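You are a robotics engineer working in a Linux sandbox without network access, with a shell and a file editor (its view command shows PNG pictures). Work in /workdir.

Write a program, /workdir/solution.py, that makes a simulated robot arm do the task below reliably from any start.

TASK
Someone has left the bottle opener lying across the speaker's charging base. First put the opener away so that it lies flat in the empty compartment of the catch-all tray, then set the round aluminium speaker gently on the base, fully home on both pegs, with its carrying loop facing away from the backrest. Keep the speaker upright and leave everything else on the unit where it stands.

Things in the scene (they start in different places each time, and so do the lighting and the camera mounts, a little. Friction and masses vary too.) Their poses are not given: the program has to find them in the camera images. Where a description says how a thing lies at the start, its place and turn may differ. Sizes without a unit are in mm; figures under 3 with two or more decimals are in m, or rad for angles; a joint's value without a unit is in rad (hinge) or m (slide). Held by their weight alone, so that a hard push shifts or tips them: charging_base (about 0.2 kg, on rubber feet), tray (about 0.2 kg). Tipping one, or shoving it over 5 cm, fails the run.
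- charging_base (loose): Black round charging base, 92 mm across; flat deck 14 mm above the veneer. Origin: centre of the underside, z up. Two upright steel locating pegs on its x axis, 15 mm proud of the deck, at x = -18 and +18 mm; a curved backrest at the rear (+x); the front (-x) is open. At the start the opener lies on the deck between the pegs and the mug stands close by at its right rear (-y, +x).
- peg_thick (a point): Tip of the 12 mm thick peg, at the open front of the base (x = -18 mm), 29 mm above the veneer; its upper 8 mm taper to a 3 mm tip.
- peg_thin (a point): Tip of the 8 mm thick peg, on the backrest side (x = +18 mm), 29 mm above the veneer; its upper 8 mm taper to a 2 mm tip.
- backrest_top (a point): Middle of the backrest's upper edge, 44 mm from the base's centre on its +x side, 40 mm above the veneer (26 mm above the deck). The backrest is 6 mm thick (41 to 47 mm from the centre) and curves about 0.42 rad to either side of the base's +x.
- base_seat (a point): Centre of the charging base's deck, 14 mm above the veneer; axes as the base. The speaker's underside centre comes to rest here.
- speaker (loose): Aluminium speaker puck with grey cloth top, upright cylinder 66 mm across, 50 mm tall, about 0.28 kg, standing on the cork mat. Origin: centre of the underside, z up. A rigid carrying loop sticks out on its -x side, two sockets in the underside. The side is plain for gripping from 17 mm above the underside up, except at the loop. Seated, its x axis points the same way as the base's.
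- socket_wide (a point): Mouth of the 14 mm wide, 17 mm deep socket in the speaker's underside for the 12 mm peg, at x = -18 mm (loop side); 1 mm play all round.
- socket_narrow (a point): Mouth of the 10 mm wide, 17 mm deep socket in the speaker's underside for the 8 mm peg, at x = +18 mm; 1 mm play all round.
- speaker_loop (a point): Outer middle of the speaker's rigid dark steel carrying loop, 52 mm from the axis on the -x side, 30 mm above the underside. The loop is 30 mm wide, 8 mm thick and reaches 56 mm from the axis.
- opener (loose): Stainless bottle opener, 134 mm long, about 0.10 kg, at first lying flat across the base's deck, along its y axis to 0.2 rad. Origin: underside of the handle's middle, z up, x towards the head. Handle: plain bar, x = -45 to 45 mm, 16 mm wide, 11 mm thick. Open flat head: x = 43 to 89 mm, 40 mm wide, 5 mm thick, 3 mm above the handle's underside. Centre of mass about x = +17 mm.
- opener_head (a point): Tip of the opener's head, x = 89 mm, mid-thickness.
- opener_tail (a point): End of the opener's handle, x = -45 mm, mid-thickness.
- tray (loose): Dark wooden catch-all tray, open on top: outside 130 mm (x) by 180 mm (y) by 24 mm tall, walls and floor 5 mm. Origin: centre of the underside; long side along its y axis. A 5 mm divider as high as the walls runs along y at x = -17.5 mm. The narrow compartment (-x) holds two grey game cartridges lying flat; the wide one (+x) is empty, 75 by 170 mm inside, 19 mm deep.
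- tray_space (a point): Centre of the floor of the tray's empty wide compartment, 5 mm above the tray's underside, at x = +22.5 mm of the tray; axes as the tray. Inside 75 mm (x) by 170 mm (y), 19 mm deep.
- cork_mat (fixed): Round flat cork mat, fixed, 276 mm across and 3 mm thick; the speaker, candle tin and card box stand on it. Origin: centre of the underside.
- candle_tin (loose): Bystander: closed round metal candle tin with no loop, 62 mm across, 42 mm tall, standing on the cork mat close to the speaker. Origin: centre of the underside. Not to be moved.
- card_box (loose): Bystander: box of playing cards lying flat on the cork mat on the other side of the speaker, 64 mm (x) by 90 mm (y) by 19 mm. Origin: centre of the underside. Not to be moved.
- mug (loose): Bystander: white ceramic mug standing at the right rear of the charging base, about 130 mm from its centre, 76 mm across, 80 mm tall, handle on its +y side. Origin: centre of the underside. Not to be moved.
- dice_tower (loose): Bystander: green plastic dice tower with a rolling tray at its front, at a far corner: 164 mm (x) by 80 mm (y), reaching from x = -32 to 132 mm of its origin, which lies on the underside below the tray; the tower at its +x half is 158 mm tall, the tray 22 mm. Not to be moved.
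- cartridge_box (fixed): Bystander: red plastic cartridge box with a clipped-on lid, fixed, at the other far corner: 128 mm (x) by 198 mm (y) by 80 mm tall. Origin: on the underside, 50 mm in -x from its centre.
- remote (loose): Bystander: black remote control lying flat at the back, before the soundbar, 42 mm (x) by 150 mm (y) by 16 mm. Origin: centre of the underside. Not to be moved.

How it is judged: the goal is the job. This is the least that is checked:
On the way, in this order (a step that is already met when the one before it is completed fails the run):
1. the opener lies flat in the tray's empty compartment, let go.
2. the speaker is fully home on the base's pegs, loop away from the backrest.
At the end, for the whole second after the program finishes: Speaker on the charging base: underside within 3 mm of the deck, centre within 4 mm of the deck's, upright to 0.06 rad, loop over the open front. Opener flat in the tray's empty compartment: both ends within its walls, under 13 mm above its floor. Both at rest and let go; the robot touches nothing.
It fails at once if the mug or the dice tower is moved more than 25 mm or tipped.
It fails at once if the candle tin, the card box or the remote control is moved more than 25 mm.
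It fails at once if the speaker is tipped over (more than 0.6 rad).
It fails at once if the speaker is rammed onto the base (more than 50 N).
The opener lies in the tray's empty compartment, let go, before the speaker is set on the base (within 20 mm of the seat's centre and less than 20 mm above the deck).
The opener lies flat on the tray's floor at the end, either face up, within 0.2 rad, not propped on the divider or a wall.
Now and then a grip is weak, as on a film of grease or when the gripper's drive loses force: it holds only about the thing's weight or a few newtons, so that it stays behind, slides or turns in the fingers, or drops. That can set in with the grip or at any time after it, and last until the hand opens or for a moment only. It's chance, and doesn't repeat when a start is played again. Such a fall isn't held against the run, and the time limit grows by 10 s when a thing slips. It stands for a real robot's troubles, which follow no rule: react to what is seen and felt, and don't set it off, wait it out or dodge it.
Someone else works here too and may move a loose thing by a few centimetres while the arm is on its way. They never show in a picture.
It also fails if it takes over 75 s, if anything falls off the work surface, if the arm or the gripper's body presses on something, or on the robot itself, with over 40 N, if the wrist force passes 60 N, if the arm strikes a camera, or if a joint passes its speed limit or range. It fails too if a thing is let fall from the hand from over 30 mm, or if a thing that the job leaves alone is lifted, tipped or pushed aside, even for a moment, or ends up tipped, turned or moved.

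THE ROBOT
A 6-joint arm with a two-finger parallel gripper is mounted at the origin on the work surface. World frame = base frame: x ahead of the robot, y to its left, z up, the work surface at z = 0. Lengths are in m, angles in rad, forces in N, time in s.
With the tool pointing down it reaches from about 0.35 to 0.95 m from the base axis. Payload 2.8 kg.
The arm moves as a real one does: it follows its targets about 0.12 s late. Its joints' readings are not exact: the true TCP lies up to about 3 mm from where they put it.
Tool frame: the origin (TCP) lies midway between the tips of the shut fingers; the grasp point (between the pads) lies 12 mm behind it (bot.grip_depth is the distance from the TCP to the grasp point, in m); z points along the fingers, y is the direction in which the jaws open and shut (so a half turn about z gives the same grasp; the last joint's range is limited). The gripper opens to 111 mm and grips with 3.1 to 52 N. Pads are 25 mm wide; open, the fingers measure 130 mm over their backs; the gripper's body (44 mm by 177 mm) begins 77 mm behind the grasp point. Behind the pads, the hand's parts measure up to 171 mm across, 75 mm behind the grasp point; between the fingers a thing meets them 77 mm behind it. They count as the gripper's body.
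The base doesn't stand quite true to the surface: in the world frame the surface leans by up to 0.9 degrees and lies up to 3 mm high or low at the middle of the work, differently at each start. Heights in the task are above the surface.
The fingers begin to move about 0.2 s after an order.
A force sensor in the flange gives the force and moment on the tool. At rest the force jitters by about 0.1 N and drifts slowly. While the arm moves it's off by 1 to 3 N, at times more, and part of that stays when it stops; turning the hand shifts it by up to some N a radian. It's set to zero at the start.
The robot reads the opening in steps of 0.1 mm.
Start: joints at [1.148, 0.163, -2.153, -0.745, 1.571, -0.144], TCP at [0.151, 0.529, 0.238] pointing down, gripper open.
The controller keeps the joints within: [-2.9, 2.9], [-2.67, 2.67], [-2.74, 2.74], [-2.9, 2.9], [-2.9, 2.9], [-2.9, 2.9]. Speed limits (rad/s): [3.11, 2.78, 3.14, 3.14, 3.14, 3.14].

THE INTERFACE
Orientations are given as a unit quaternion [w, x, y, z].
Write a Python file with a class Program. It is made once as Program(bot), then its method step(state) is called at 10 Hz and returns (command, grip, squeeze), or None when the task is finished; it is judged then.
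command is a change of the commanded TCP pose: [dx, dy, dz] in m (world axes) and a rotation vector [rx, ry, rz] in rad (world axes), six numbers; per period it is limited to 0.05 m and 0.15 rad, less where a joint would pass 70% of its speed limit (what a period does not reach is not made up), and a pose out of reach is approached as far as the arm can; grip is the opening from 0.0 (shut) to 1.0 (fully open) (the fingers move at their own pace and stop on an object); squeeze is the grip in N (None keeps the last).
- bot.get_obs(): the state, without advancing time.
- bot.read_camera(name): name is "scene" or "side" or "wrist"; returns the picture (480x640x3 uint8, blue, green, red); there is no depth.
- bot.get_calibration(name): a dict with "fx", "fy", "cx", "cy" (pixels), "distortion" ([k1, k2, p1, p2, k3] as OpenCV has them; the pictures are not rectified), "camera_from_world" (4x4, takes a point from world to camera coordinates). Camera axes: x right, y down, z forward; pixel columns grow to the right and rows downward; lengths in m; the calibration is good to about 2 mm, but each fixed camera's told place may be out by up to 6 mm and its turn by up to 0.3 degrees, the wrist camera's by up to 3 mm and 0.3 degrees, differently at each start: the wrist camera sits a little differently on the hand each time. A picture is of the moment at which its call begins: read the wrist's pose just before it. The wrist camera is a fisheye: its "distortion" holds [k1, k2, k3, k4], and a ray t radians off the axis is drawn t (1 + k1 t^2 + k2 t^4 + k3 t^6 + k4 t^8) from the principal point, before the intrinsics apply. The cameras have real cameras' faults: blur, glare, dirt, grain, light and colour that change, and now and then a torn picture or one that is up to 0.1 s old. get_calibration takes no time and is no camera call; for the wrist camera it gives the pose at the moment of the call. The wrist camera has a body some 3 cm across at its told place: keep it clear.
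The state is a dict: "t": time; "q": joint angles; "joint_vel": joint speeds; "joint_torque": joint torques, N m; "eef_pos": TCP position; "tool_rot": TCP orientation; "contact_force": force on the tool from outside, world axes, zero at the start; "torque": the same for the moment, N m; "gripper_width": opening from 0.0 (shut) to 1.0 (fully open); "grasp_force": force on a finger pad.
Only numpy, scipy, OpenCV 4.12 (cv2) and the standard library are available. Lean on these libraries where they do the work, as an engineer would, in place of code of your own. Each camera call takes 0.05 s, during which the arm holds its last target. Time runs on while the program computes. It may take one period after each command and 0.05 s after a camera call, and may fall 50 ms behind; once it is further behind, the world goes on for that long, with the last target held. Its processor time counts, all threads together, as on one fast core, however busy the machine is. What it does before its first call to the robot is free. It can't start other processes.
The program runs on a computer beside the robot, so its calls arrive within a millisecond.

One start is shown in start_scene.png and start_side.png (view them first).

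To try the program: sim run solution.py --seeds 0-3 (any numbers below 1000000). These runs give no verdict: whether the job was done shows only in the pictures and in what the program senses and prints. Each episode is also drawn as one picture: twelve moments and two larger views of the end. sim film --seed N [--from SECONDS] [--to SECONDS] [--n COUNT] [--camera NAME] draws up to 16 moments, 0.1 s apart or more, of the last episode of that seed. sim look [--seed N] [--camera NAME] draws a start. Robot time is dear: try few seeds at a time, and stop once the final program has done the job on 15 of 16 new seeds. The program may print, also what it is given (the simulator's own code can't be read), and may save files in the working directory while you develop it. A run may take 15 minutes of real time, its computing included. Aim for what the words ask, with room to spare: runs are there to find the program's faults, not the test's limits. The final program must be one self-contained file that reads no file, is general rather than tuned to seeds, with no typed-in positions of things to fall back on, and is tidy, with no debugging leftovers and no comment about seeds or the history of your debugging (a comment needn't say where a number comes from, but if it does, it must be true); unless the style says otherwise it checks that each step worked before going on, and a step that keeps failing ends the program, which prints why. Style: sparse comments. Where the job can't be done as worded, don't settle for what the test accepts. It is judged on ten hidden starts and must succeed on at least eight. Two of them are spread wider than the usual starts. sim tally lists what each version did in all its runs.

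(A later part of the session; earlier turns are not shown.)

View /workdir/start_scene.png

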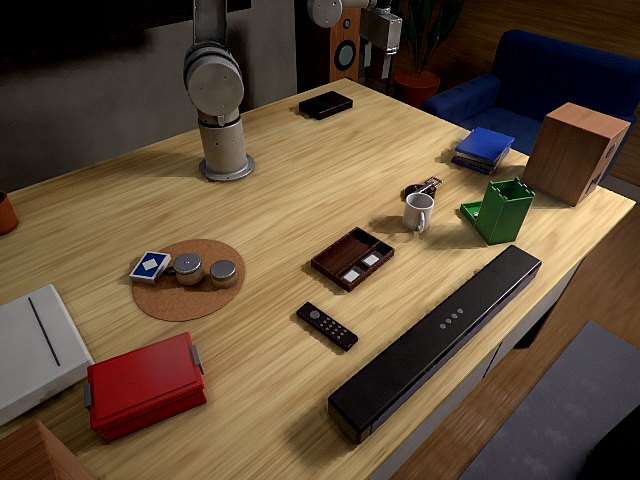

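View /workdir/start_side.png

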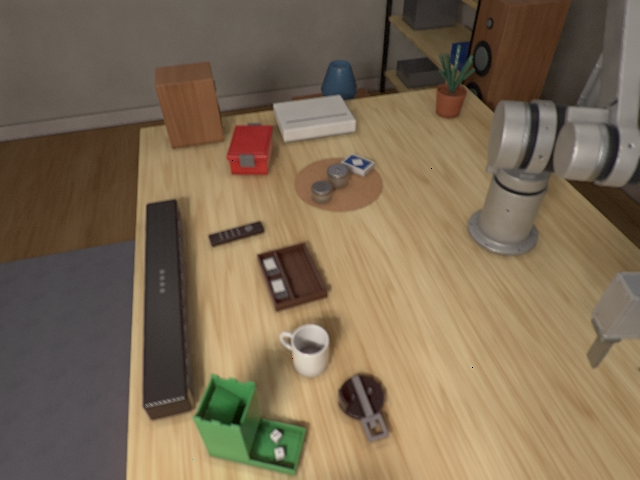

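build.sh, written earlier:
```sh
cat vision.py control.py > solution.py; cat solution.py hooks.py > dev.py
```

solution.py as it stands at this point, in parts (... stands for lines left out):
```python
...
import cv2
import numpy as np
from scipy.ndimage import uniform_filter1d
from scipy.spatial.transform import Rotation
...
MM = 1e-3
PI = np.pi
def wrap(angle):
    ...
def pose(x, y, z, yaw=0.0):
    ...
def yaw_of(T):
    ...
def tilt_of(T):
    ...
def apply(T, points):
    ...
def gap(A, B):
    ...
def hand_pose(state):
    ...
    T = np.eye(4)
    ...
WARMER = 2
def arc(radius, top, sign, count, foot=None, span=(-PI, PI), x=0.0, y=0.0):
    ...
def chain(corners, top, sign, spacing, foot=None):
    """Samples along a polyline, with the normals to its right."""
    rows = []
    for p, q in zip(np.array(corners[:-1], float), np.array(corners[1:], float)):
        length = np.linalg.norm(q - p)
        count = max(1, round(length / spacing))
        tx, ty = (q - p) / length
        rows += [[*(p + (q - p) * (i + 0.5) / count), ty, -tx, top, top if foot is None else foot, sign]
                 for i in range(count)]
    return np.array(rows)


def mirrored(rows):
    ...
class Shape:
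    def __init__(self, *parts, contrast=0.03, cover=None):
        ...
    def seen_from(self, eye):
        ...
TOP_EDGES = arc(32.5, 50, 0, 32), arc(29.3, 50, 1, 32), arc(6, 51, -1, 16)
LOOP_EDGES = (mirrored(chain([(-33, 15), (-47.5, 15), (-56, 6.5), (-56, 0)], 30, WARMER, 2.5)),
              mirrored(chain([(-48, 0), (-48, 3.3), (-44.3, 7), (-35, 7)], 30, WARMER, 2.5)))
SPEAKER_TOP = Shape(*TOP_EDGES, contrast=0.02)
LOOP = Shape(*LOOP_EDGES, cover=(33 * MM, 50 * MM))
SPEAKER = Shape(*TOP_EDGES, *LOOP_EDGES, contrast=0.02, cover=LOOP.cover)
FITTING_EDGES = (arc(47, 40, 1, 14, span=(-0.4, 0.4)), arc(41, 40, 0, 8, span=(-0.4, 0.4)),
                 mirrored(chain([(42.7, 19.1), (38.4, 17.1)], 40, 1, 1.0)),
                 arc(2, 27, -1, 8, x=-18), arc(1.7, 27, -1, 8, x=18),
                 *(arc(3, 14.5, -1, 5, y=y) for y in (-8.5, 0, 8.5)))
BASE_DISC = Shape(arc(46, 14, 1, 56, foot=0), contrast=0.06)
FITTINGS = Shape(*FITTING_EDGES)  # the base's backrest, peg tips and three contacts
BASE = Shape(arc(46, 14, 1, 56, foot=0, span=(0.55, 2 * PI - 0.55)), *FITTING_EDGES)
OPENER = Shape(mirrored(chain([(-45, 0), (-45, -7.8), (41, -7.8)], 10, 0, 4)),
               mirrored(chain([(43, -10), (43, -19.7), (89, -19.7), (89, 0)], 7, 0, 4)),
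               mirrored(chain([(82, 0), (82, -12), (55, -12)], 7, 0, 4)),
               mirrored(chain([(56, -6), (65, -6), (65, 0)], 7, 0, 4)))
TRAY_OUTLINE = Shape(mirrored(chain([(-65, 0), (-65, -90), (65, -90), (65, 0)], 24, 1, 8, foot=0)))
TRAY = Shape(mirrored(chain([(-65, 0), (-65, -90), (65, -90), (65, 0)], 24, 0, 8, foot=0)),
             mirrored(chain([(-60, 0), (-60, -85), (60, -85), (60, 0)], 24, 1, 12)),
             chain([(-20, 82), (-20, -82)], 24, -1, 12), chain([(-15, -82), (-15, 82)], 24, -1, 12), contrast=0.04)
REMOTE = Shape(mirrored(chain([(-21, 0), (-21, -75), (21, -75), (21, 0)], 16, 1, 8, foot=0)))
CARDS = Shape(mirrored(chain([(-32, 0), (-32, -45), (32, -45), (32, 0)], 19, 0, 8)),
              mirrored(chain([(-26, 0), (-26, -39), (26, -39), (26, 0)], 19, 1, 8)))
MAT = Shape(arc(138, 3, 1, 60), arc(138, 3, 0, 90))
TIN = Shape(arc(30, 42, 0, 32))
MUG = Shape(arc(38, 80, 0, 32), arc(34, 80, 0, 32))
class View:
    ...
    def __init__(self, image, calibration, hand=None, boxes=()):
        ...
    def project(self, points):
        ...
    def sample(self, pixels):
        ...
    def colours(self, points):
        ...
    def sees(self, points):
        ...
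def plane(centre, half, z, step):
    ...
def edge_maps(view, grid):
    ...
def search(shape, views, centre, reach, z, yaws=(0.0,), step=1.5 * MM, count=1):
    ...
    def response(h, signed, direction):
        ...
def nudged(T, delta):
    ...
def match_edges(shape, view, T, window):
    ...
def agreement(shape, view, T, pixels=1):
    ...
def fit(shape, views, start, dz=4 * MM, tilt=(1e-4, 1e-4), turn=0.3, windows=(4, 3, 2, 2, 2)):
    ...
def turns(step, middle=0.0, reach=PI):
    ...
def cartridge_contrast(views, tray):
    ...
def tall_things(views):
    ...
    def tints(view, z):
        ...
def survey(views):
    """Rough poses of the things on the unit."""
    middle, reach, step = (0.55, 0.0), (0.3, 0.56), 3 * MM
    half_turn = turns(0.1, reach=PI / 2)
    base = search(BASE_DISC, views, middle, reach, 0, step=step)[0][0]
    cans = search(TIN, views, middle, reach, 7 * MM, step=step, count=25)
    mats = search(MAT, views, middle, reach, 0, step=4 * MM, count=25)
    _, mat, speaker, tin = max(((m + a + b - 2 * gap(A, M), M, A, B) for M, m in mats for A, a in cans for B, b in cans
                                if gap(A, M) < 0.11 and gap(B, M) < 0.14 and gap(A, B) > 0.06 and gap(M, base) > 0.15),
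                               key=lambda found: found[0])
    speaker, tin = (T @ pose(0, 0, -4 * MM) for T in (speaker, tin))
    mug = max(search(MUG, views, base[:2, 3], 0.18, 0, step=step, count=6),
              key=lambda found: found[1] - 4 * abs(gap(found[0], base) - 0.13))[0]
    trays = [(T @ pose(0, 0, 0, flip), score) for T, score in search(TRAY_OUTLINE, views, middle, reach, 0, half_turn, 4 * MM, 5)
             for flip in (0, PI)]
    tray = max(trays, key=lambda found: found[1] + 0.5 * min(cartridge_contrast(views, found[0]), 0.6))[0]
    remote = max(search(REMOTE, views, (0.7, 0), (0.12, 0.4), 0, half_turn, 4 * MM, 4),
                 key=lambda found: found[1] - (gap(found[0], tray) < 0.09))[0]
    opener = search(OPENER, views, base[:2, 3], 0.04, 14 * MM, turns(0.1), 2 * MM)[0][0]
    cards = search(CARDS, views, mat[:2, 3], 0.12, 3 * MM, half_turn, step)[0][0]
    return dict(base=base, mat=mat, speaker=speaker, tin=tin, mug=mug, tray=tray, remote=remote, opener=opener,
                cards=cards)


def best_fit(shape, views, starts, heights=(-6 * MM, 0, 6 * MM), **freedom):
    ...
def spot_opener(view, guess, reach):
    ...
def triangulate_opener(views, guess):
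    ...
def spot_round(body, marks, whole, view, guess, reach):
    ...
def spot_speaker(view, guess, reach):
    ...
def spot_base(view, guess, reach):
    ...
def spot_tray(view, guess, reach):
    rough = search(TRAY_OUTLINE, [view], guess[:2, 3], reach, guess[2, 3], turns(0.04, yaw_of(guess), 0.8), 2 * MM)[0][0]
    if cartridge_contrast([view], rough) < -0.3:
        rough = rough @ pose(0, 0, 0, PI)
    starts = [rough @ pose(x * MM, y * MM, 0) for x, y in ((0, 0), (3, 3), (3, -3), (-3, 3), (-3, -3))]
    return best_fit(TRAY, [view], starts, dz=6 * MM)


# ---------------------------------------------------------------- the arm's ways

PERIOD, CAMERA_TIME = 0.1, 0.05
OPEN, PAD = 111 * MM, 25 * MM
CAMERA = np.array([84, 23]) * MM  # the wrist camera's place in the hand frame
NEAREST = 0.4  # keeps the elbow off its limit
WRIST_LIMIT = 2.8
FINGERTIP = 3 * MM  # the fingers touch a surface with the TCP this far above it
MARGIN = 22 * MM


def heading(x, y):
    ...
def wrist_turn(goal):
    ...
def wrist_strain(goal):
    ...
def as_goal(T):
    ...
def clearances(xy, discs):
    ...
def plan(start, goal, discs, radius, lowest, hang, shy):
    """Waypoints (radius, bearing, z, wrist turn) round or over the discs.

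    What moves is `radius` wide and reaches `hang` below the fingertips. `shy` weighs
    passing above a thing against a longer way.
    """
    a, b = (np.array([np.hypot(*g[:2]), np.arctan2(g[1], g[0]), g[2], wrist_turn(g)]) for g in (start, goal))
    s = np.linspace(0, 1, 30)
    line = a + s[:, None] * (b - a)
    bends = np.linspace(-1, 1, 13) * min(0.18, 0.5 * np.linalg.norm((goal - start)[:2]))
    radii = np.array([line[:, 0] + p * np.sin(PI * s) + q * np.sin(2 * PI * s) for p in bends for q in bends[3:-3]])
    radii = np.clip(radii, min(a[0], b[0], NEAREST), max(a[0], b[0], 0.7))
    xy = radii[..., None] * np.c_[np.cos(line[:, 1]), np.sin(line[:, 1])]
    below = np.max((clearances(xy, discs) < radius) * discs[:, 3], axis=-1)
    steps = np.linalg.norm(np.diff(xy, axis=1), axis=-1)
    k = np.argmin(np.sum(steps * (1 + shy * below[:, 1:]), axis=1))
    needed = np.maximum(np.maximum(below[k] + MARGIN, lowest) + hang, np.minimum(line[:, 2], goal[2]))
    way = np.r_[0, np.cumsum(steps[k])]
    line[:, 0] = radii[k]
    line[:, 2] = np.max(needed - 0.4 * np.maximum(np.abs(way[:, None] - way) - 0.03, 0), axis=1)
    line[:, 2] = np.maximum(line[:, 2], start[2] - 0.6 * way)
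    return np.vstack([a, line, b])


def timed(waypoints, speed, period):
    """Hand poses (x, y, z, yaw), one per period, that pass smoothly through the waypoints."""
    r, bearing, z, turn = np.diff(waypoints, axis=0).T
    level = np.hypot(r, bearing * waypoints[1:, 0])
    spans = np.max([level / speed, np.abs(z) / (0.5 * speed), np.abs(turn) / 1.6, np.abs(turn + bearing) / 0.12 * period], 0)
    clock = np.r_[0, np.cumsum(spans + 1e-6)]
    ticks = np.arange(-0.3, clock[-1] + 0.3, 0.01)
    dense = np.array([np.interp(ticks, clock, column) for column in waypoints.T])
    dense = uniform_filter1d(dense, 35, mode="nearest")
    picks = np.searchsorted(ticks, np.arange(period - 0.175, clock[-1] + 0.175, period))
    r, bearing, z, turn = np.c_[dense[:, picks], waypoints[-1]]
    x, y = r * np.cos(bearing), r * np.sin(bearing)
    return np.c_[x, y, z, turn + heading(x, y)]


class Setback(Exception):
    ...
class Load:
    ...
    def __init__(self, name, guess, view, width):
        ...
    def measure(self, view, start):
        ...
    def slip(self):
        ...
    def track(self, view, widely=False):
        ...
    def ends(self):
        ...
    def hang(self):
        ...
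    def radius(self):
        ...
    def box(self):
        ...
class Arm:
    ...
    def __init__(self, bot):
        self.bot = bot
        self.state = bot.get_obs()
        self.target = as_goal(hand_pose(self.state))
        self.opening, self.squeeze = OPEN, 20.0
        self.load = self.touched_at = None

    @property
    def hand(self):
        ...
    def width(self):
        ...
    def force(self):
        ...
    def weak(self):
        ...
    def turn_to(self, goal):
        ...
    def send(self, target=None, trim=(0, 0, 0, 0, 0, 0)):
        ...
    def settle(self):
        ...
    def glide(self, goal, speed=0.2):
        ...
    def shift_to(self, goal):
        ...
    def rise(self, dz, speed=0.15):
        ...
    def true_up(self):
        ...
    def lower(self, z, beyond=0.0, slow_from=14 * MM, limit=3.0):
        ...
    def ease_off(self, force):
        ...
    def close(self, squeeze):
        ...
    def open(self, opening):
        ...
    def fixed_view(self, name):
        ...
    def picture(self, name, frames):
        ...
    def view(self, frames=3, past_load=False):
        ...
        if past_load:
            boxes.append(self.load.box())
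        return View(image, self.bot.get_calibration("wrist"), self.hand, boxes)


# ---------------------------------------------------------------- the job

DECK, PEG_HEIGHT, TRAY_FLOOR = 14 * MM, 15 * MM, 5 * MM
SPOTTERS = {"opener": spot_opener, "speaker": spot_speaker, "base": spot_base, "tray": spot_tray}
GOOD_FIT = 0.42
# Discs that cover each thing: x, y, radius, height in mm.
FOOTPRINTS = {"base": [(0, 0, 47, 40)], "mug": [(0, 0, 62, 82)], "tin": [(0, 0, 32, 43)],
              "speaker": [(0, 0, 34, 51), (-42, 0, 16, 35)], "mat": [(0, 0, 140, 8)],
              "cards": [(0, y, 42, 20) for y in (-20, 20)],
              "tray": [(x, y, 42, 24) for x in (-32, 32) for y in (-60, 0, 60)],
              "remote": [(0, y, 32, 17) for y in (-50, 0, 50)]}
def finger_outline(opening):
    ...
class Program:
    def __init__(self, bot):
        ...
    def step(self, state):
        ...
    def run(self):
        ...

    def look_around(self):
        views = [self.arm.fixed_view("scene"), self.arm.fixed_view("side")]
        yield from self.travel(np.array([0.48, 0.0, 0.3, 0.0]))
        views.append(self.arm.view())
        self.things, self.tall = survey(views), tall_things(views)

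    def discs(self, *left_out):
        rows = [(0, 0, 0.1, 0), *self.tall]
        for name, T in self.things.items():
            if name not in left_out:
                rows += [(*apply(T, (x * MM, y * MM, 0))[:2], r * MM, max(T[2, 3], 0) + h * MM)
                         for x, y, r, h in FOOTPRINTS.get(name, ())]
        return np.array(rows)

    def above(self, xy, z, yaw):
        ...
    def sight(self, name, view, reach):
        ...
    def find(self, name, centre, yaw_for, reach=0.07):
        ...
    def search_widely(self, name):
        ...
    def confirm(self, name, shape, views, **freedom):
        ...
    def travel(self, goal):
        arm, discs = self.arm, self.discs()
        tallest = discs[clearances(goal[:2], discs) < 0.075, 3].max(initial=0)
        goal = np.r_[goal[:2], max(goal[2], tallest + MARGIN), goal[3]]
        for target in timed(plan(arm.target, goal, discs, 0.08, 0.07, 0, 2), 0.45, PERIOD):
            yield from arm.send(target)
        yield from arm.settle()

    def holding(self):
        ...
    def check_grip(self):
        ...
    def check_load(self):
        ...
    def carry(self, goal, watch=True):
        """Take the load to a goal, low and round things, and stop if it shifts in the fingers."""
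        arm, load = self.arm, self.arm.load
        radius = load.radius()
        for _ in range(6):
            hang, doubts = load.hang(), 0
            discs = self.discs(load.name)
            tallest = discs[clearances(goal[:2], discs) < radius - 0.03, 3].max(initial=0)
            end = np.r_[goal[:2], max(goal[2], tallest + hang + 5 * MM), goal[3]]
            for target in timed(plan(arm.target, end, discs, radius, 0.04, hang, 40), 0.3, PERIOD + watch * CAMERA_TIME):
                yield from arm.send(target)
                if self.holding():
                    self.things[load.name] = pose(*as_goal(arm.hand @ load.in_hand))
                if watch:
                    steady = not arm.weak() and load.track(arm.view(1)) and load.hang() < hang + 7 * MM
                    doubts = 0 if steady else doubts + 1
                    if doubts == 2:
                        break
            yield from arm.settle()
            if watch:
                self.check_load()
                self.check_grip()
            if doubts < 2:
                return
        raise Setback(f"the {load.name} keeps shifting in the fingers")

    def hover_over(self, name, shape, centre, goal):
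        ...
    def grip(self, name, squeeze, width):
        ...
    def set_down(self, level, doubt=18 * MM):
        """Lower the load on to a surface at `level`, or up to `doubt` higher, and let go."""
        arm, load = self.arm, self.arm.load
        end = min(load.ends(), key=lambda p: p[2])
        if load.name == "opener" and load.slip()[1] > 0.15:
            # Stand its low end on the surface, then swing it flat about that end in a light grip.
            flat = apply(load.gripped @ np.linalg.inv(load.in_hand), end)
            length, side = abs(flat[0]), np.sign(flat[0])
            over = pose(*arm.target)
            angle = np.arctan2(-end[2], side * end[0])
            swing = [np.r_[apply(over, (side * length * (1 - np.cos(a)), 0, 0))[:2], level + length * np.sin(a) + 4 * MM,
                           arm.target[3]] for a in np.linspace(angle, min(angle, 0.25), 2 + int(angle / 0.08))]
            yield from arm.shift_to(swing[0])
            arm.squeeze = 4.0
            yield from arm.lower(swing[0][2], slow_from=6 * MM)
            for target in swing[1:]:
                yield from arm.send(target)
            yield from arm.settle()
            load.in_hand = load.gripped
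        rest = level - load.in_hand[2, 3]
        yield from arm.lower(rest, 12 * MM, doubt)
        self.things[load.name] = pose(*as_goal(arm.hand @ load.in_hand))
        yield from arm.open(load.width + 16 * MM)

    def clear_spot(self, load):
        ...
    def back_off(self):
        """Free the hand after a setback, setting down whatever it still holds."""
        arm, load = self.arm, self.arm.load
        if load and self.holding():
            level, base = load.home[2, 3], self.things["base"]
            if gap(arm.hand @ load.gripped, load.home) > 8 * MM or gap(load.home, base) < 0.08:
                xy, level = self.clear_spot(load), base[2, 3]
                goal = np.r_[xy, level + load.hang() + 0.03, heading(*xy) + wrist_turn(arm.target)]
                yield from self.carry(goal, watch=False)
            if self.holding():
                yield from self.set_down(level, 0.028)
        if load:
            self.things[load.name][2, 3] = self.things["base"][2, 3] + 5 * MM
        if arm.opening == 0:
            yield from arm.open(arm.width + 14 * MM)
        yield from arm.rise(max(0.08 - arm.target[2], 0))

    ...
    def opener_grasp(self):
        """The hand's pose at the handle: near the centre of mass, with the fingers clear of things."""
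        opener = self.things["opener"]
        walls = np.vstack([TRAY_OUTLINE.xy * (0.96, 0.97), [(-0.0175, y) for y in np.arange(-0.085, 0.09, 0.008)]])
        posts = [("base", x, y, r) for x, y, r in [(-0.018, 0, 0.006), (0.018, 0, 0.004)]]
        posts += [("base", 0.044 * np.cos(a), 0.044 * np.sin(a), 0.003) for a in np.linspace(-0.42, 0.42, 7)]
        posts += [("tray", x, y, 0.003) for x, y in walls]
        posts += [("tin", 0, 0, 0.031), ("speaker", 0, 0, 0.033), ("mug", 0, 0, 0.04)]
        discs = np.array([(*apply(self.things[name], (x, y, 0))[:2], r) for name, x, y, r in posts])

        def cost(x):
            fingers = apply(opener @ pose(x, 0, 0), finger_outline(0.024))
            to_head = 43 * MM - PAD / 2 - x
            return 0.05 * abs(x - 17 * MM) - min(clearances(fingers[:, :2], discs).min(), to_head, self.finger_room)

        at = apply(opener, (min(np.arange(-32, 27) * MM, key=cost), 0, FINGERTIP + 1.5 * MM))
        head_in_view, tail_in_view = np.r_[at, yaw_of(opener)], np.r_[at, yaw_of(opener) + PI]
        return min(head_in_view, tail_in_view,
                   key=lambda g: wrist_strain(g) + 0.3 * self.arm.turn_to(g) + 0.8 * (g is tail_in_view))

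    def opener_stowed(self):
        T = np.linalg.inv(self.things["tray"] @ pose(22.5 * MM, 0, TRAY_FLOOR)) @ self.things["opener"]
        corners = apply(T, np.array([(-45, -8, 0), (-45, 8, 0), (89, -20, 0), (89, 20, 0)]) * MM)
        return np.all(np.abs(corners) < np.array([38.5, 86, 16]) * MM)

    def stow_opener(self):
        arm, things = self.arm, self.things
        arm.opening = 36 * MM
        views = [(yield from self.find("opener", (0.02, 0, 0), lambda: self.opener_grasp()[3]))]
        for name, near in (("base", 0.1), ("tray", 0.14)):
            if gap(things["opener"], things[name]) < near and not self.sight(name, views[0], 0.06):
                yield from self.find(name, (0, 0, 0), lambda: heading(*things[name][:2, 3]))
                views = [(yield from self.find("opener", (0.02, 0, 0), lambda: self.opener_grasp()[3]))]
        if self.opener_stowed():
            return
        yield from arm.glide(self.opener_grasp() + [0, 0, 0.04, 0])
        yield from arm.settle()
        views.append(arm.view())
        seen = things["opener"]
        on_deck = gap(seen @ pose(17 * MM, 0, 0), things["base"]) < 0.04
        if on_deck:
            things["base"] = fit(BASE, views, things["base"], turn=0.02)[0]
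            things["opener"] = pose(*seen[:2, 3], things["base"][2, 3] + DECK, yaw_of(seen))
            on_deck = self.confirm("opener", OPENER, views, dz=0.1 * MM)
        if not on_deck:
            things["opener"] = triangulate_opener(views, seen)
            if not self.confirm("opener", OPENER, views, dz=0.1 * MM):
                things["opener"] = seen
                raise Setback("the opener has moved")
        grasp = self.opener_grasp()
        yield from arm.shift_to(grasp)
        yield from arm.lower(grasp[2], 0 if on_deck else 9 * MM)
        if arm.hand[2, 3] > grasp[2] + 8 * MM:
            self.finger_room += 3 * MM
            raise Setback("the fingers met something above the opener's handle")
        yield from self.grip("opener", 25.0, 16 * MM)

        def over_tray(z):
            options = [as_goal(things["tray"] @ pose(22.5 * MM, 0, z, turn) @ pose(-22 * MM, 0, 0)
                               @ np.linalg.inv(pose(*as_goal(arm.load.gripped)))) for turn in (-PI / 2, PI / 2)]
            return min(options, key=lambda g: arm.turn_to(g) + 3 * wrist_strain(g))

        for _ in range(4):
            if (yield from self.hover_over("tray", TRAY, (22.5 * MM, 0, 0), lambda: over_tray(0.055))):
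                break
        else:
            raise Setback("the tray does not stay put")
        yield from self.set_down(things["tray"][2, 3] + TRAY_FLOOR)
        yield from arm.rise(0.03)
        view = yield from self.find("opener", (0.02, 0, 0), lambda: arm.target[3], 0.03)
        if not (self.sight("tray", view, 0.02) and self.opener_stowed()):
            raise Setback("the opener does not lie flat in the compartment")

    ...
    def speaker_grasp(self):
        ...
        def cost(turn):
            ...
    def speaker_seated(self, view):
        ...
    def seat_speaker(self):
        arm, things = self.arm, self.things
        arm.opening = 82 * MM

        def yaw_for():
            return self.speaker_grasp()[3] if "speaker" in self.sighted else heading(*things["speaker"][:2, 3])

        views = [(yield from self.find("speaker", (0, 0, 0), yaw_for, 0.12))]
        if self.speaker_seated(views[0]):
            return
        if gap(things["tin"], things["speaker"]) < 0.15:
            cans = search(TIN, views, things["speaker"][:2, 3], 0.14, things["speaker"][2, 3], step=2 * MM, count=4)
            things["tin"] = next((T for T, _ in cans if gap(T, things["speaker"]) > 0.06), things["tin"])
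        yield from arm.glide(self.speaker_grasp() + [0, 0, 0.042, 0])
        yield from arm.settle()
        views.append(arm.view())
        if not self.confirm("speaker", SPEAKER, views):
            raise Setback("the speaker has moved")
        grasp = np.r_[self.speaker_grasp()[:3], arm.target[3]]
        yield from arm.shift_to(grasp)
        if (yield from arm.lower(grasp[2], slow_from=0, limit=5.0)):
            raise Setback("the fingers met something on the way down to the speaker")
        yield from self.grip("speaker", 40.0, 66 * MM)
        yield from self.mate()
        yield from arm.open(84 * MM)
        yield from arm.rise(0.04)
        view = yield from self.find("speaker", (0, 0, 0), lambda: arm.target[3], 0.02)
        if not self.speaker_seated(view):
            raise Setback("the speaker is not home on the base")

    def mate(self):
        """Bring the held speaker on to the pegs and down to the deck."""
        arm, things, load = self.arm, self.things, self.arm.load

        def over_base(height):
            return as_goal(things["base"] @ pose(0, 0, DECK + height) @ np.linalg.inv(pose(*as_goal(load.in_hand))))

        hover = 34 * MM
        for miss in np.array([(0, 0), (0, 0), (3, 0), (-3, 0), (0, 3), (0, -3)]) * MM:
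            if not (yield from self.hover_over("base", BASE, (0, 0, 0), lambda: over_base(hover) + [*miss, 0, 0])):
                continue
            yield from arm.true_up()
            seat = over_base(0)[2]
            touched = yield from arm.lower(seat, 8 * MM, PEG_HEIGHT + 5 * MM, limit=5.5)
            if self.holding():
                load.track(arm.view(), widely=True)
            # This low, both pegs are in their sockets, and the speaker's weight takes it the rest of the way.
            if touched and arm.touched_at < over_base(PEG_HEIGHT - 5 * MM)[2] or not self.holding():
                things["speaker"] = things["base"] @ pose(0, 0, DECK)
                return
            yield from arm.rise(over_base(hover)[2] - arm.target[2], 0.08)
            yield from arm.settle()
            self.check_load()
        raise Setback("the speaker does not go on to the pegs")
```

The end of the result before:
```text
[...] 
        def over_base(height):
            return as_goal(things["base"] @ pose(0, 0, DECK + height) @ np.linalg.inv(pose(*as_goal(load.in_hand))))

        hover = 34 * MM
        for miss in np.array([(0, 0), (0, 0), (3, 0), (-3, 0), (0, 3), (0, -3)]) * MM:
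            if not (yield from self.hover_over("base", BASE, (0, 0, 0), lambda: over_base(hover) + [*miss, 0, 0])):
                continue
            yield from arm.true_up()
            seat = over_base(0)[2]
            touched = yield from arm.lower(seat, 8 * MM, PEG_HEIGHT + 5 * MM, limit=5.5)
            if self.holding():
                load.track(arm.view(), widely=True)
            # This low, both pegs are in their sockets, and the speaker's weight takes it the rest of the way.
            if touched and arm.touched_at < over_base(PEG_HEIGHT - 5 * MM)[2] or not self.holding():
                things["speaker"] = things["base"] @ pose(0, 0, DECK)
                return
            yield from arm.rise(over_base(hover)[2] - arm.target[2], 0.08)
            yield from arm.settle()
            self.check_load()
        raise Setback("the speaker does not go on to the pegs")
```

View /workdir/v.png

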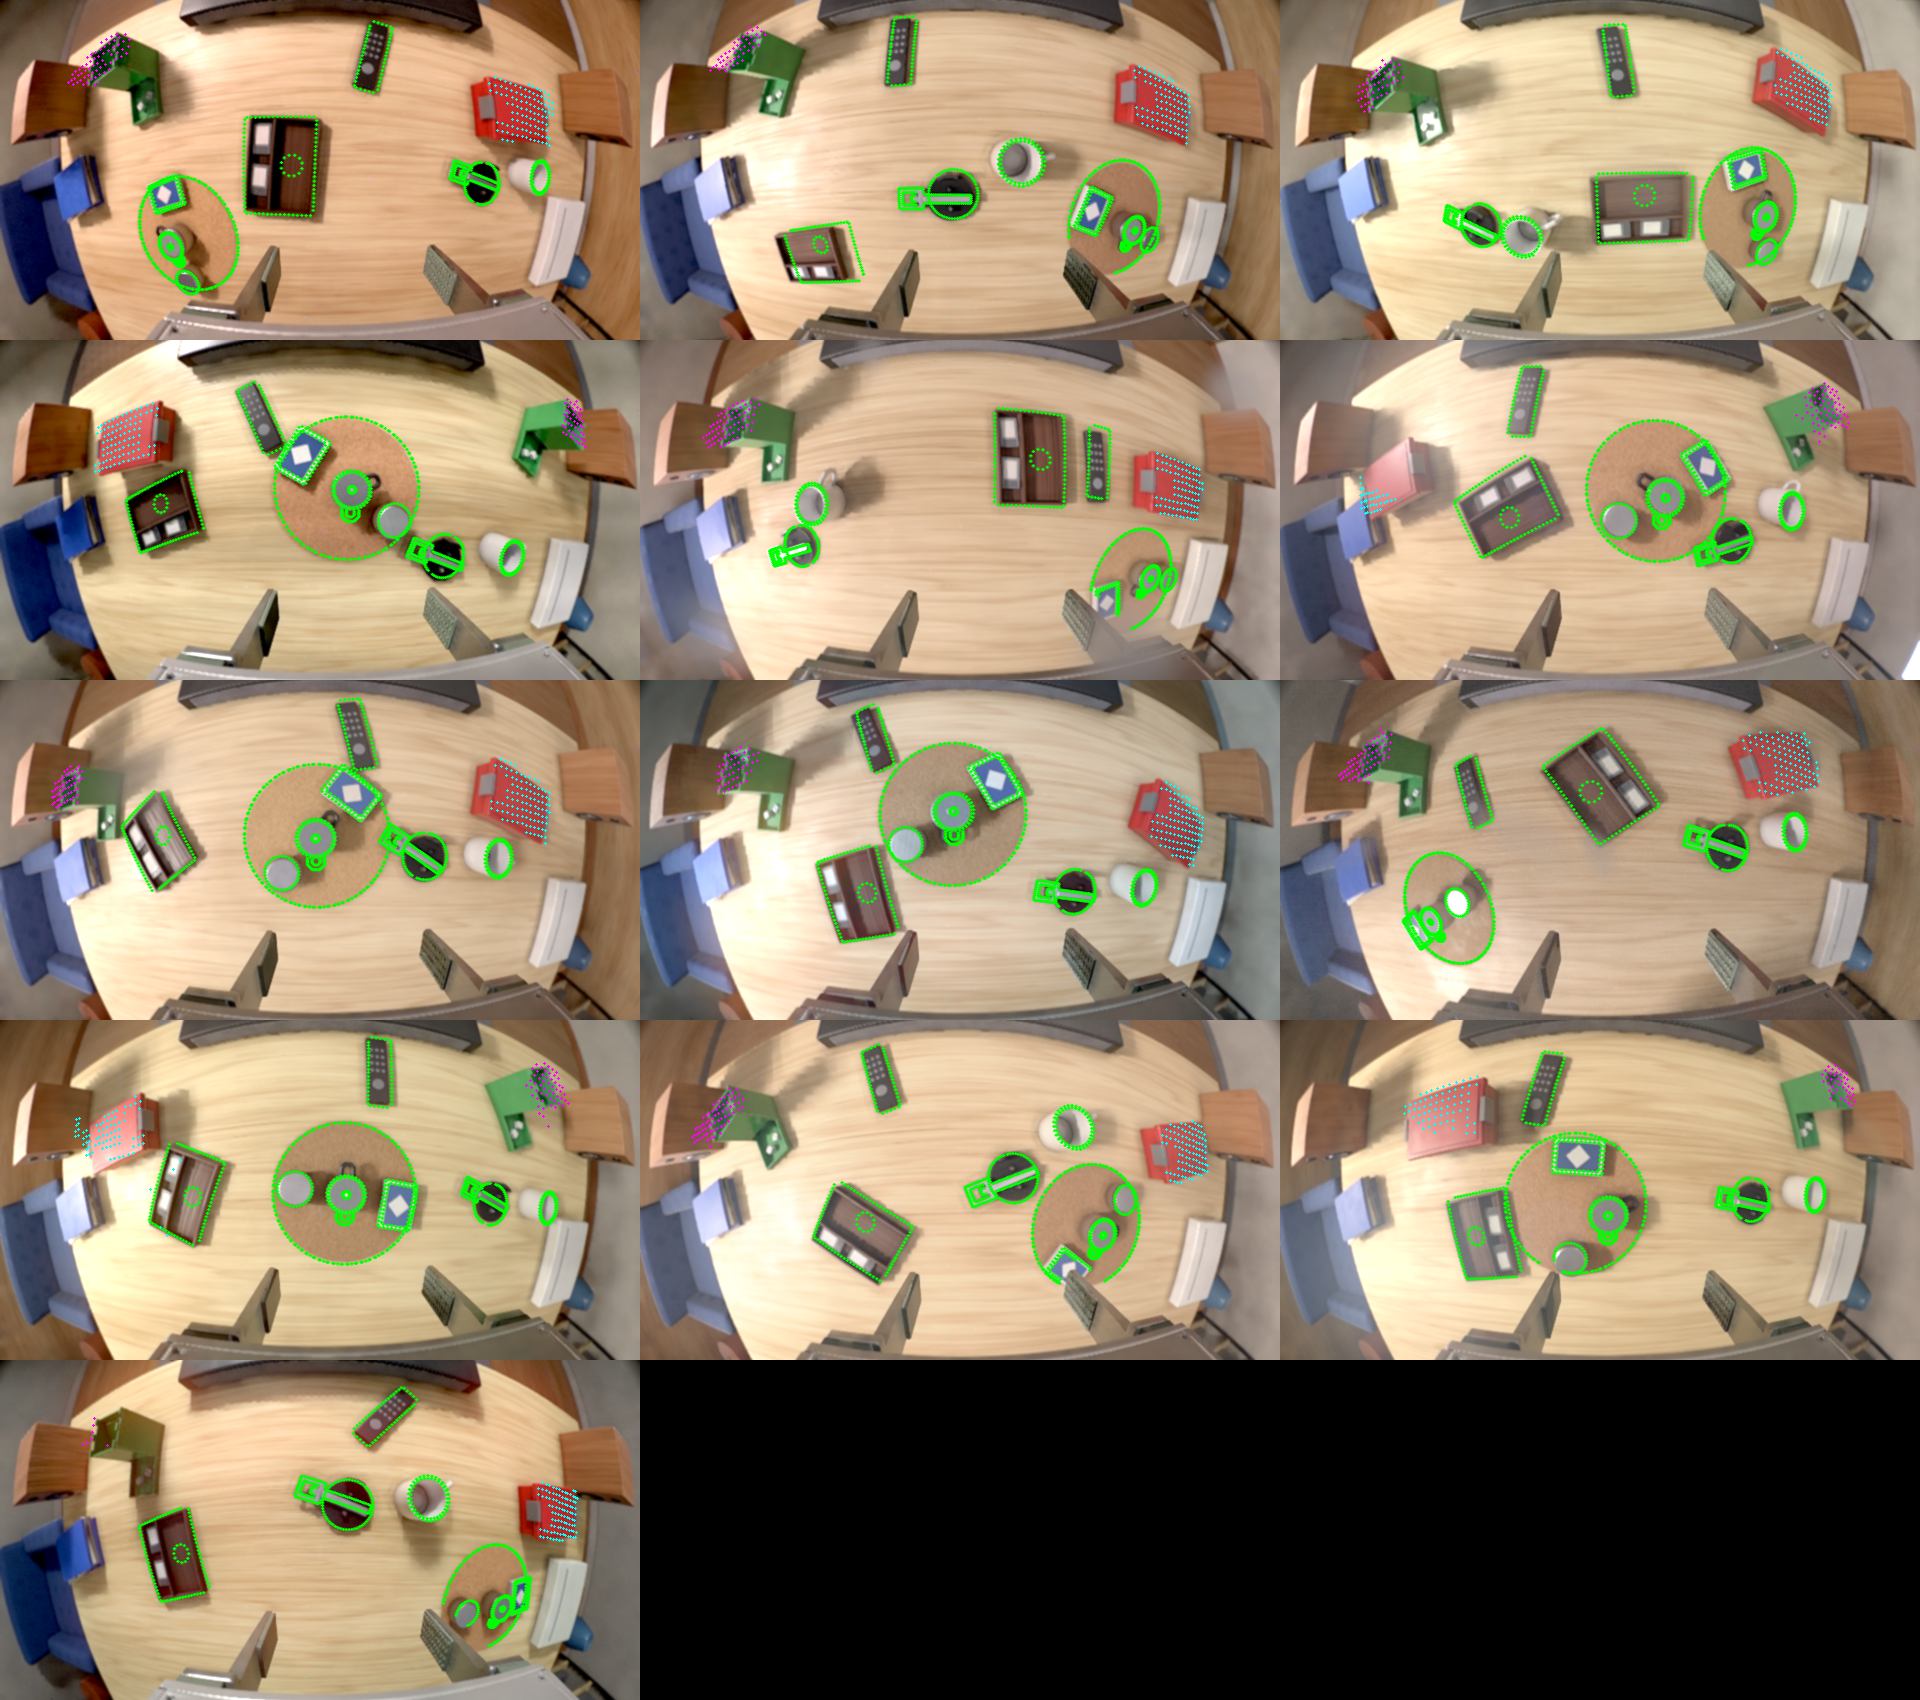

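```bash
cd /workdir; python3 - <<'E'
def sub(s,a,b):
    assert s.count(a)==1,(s.count(a),a); return s.replace(a,b)
s=open('/workdir/control.py').read()
s=sub(s,"CAMERA = np.array([84, 23]) * MM  # the wrist camera's place in the hand frame\n","")
s=sub(s,"        self.load = self.touched_at = None\n",'''        self.load = self.touched_at = None
        from_hand = np.array(bot.get_calibration("wrist")["camera_from_world"]) @ self.hand
        self.camera = np.linalg.inv(from_hand)[:2, 3]
''')
s=sub(s,"@ CAMERA\n","@ self.arm.camera\n")
s=sub(s,'''    def discs(self, *left_out):
        rows = [(0, 0, 0.1, 0), *self.tall]
        for name, T in self.things.items():
            if name not in left_out:''','''    def discs(self, left_out=None):
        rows = list(self.tall)
        for name, T in self.things.items():
            if name != left_out:''')
s=sub(s,"        return np.array(rows)\n","        return np.reshape(rows, (-1, 4))\n")
s=sub(s,"* discs[:, 3], axis=-1)","* discs[:, 3], axis=-1, initial=0)")
s=sub(s,'''            if self.holding():
                load.track(arm.view(), widely=True)
            # This low''','''            reached = arm.touched_at if touched else arm.hand[2, 3]
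            if self.holding():
                load.track(arm.view(), widely=True)
            # This low''')
s=sub(s,"if touched and arm.touched_at < over_base","if reached < over_base")
# split the opener job
s=sub(s,'''        if self.opener_stowed():
            return
        yield from arm.glide(self.opener_grasp()''','''        if self.opener_stowed():
            return
        yield from self.pick_opener(views)
        yield from self.place_opener()
        view = yield from self.find("opener", OPENER_MIDDLE, lambda: arm.target[3], 0.03)
        if not (self.sight("tray", view, 0.02) and self.opener_stowed()):
            raise Setback("the opener does not lie flat in the compartment")

    def pick_opener(self, views):
        arm, things = self.arm, self.things
        yield from arm.glide(self.opener_grasp()''')
s=sub(s,'''        yield from self.grip("opener", 25.0, 16 * MM)

''','''        yield from self.grip("opener", 25.0, 16 * MM)

    def place_opener(self):
        arm, things = self.arm, self.things

''')
s=sub(s,'''        view = yield from self.find("opener", (0.02, 0, 0), lambda: arm.target[3], 0.03)
        if not (self.sight("tray", view, 0.02) and self.opener_stowed()):
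            raise Setback("the opener does not lie flat in the compartment")
''','')
s=s.replace('"opener", (0.02, 0, 0)','"opener", OPENER_MIDDLE')
s=sub(s,"DECK, PEG_HEIGHT, TRAY_FLOOR = 14 * MM, 15 * MM, 5 * MM\n","DECK, PEG_HEIGHT = 14 * MM, 15 * MM\nTRAY_SPACE = np.array([22.5, 0, 5]) * MM\nOPENER_MIDDLE, OPENER_BALANCE = np.array([22, 0, 0]) * MM, 17 * MM\n")
s=sub(s,"pose(22.5 * MM, 0, TRAY_FLOOR)","pose(*TRAY_SPACE)")
s=sub(s,'''        def over_tray(z):
            options = [as_goal(things["tray"] @ pose(22.5 * MM, 0, z, turn) @ pose(-22 * MM, 0, 0)
                               @ np.linalg.inv(pose(*as_goal(arm.load.gripped)))) for turn in (-PI / 2, PI / 2)]
''','''        def over_tray():
            hand = pose(*-OPENER_MIDDLE) @ np.linalg.inv(pose(*as_goal(arm.load.gripped)))
            options = [as_goal(things["tray"] @ pose(*TRAY_SPACE) @ pose(0, 0, 0.05, turn) @ hand)
                       for turn in (-PI / 2, PI / 2)]
''')
s=sub(s,"(22.5 * MM, 0, 0), lambda: over_tray(0.055)","TRAY_SPACE, over_tray")
s=sub(s,'things["tray"][2, 3] + TRAY_FLOOR','things["tray"][2, 3] + TRAY_SPACE[2]')
s=sub(s,"abs(x - 17 * MM)","abs(x - OPENER_BALANCE)"); s=sub(s,"pose(17 * MM, 0, 0)","pose(OPENER_BALANCE, 0, 0)")
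s=sub(s,'''            return 0.05 * abs(x - OPENER_BALANCE) - min(clearances(fingers[:, :2], discs).min(), to_head, self.finger_room)''','''            room = min(clearances(fingers[:, :2], discs).min(), to_head, self.finger_room)
            return 0.05 * abs(x - OPENER_BALANCE) - room''')
s=sub(s,'''[("base", x, y, r) for x, y, r in [(-0.018, 0, 0.006), (0.018, 0, 0.004)]]''','''[("base", -0.018, 0, 0.006), ("base", 0.018, 0, 0.004)]''')
# split the speaker job
a=s.index('        if gap(things["tin"], things["speaker"]) < 0.15:'); b=s.index("        yield from self.mate()\n"); c=s.index("    def mate(self)")
s=s[:a]+"        yield from self.pick_speaker(views)\n"+s[b:c]+"    def pick_speaker(self, views):\n        arm, things = self.arm, self.things\n"+s[a:b]+"\n"+s[c:]
s=sub(s,'''            swing = [np.r_[apply(over, (side * length * (1 - np.cos(a)), 0, 0))[:2], level + length * np.sin(a) + 4 * MM,
                           arm.target[3]] for a in np.linspace(angle, min(angle, 0.25), 2 + int(angle / 0.08))]''','''            swing = [as_goal(over @ pose(side * length * (1 - np.cos(a)), 0, length * np.sin(a)))
                     for a in np.linspace(angle, min(angle, 0.25), 2 + int(angle / 0.08))]''')
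s=sub(s,"over = pose(*arm.target)","over = pose(*arm.target[:2], level + 4 * MM, arm.target[3])")
s=sub(s,"            for target in timed(plan(arm.target, end, discs, radius, 0.04, hang, 40), 0.3, PERIOD + watch * CAMERA_TIME):","            way = plan(arm.target, end, discs, radius, lowest=0.04, hang=hang, shy=40)\n            for target in timed(way, 0.3, PERIOD + watch * CAMERA_TIME):")
s=sub(s,"        for target in timed(plan(arm.target, goal, discs, 0.08, 0.07, 0, 2), 0.45, PERIOD):","        way = plan(arm.target, goal, discs, radius=0.08, lowest=0.07, hang=0, shy=2)\n        for target in timed(way, 0.45, PERIOD):")
s=sub(s,"    spans = np.max([level / speed, np.abs(z) / (0.5 * speed), np.abs(turn) / 1.6, np.abs(turn + bearing) / 0.12 * period], 0)","    spans = np.max([level / speed, np.abs(z) / (0.5 * speed),\n                    np.abs(turn) / 1.6, np.abs(turn + bearing) / 0.12 * period], axis=0)")
open('/workdir/control.py','w').write(s)
s=open('/workdir/vision.py').read()
s=sub(s,"    trays = [(T @ pose(0, 0, 0, flip), score) for T, score in search(TRAY_OUTLINE, views, middle, reach, 0, half_turn, 4 * MM, 5)\n             for flip in (0, PI)]","    trays = [(T @ pose(0, 0, 0, flip), score)\n             for T, score in search(TRAY_OUTLINE, views, middle, reach, 0, half_turn, 4 * MM, 5) for flip in (0, PI)]")
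s=sub(s,"    rough = search(TRAY_OUTLINE, [view], guess[:2, 3], reach, guess[2, 3], turns(0.04, yaw_of(guess), 0.8), 2 * MM)[0][0]","    yaws = turns(0.04, yaw_of(guess), 0.8)\n    rough = search(TRAY_OUTLINE, [view], guess[:2, 3], reach, guess[2, 3], yaws, 2 * MM)[0][0]")
open('/workdir/vision.py','w').write(s)
E
sh build.sh; awk 'length>120{print FILENAME":"FNR}' solution.py; sim run solution.py --seeds 100-103
```

```text
seed 100: ran (40.68 s, 1.57 s of it while the program computed)
  peaks (forces smoothed over 0.04 s; joint_speed as a share of its limit): {'wrist_N': 12.19, 'joint_speed': 0.58}
  printed:
    Done: the opener is in the tray and the speaker is on its base.
seed 101: ran (40.2 s, 1.3 s of it while the program computed)
  peaks (forces smoothed over 0.04 s; joint_speed as a share of its limit): {'wrist_N': 21.6, 'joint_speed': 0.51}
  printed:
    Done: the opener is in the tray and the speaker is on its base.
seed 102: ran (43.25 s, 1.8 s of it while the program computed)
  peaks (forces smoothed over 0.04 s; joint_speed as a share of its limit): {'wrist_N': 17.37, 'joint_speed': 0.42}; upsets: ['tray was moved 26 mm at 6.0 s']
  printed:
    Done: the opener is in the tray and the speaker is on its base.
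seed 103: ran (38.58 s, 0.93 s of it while the program computed)
  peaks (forces smoothed over 0.04 s; joint_speed as a share of its limit): {'wrist_N': 15.53, 'joint_speed': 0.48}; upsets: ['tray was moved 18 mm at 12.1 s']
  printed:
    Done: the opener is in the tray and the speaker is on its base.
seed 100 drawn, picture: /workdir/pics/film_42_100.png
seed 101 drawn, picture: /workdir/pics/film_42_101.png
seed 102 drawn, picture: /workdir/pics/film_42_102.png
seed 103 drawn, picture: /workdir/pics/film_42_103.png
4 run
```

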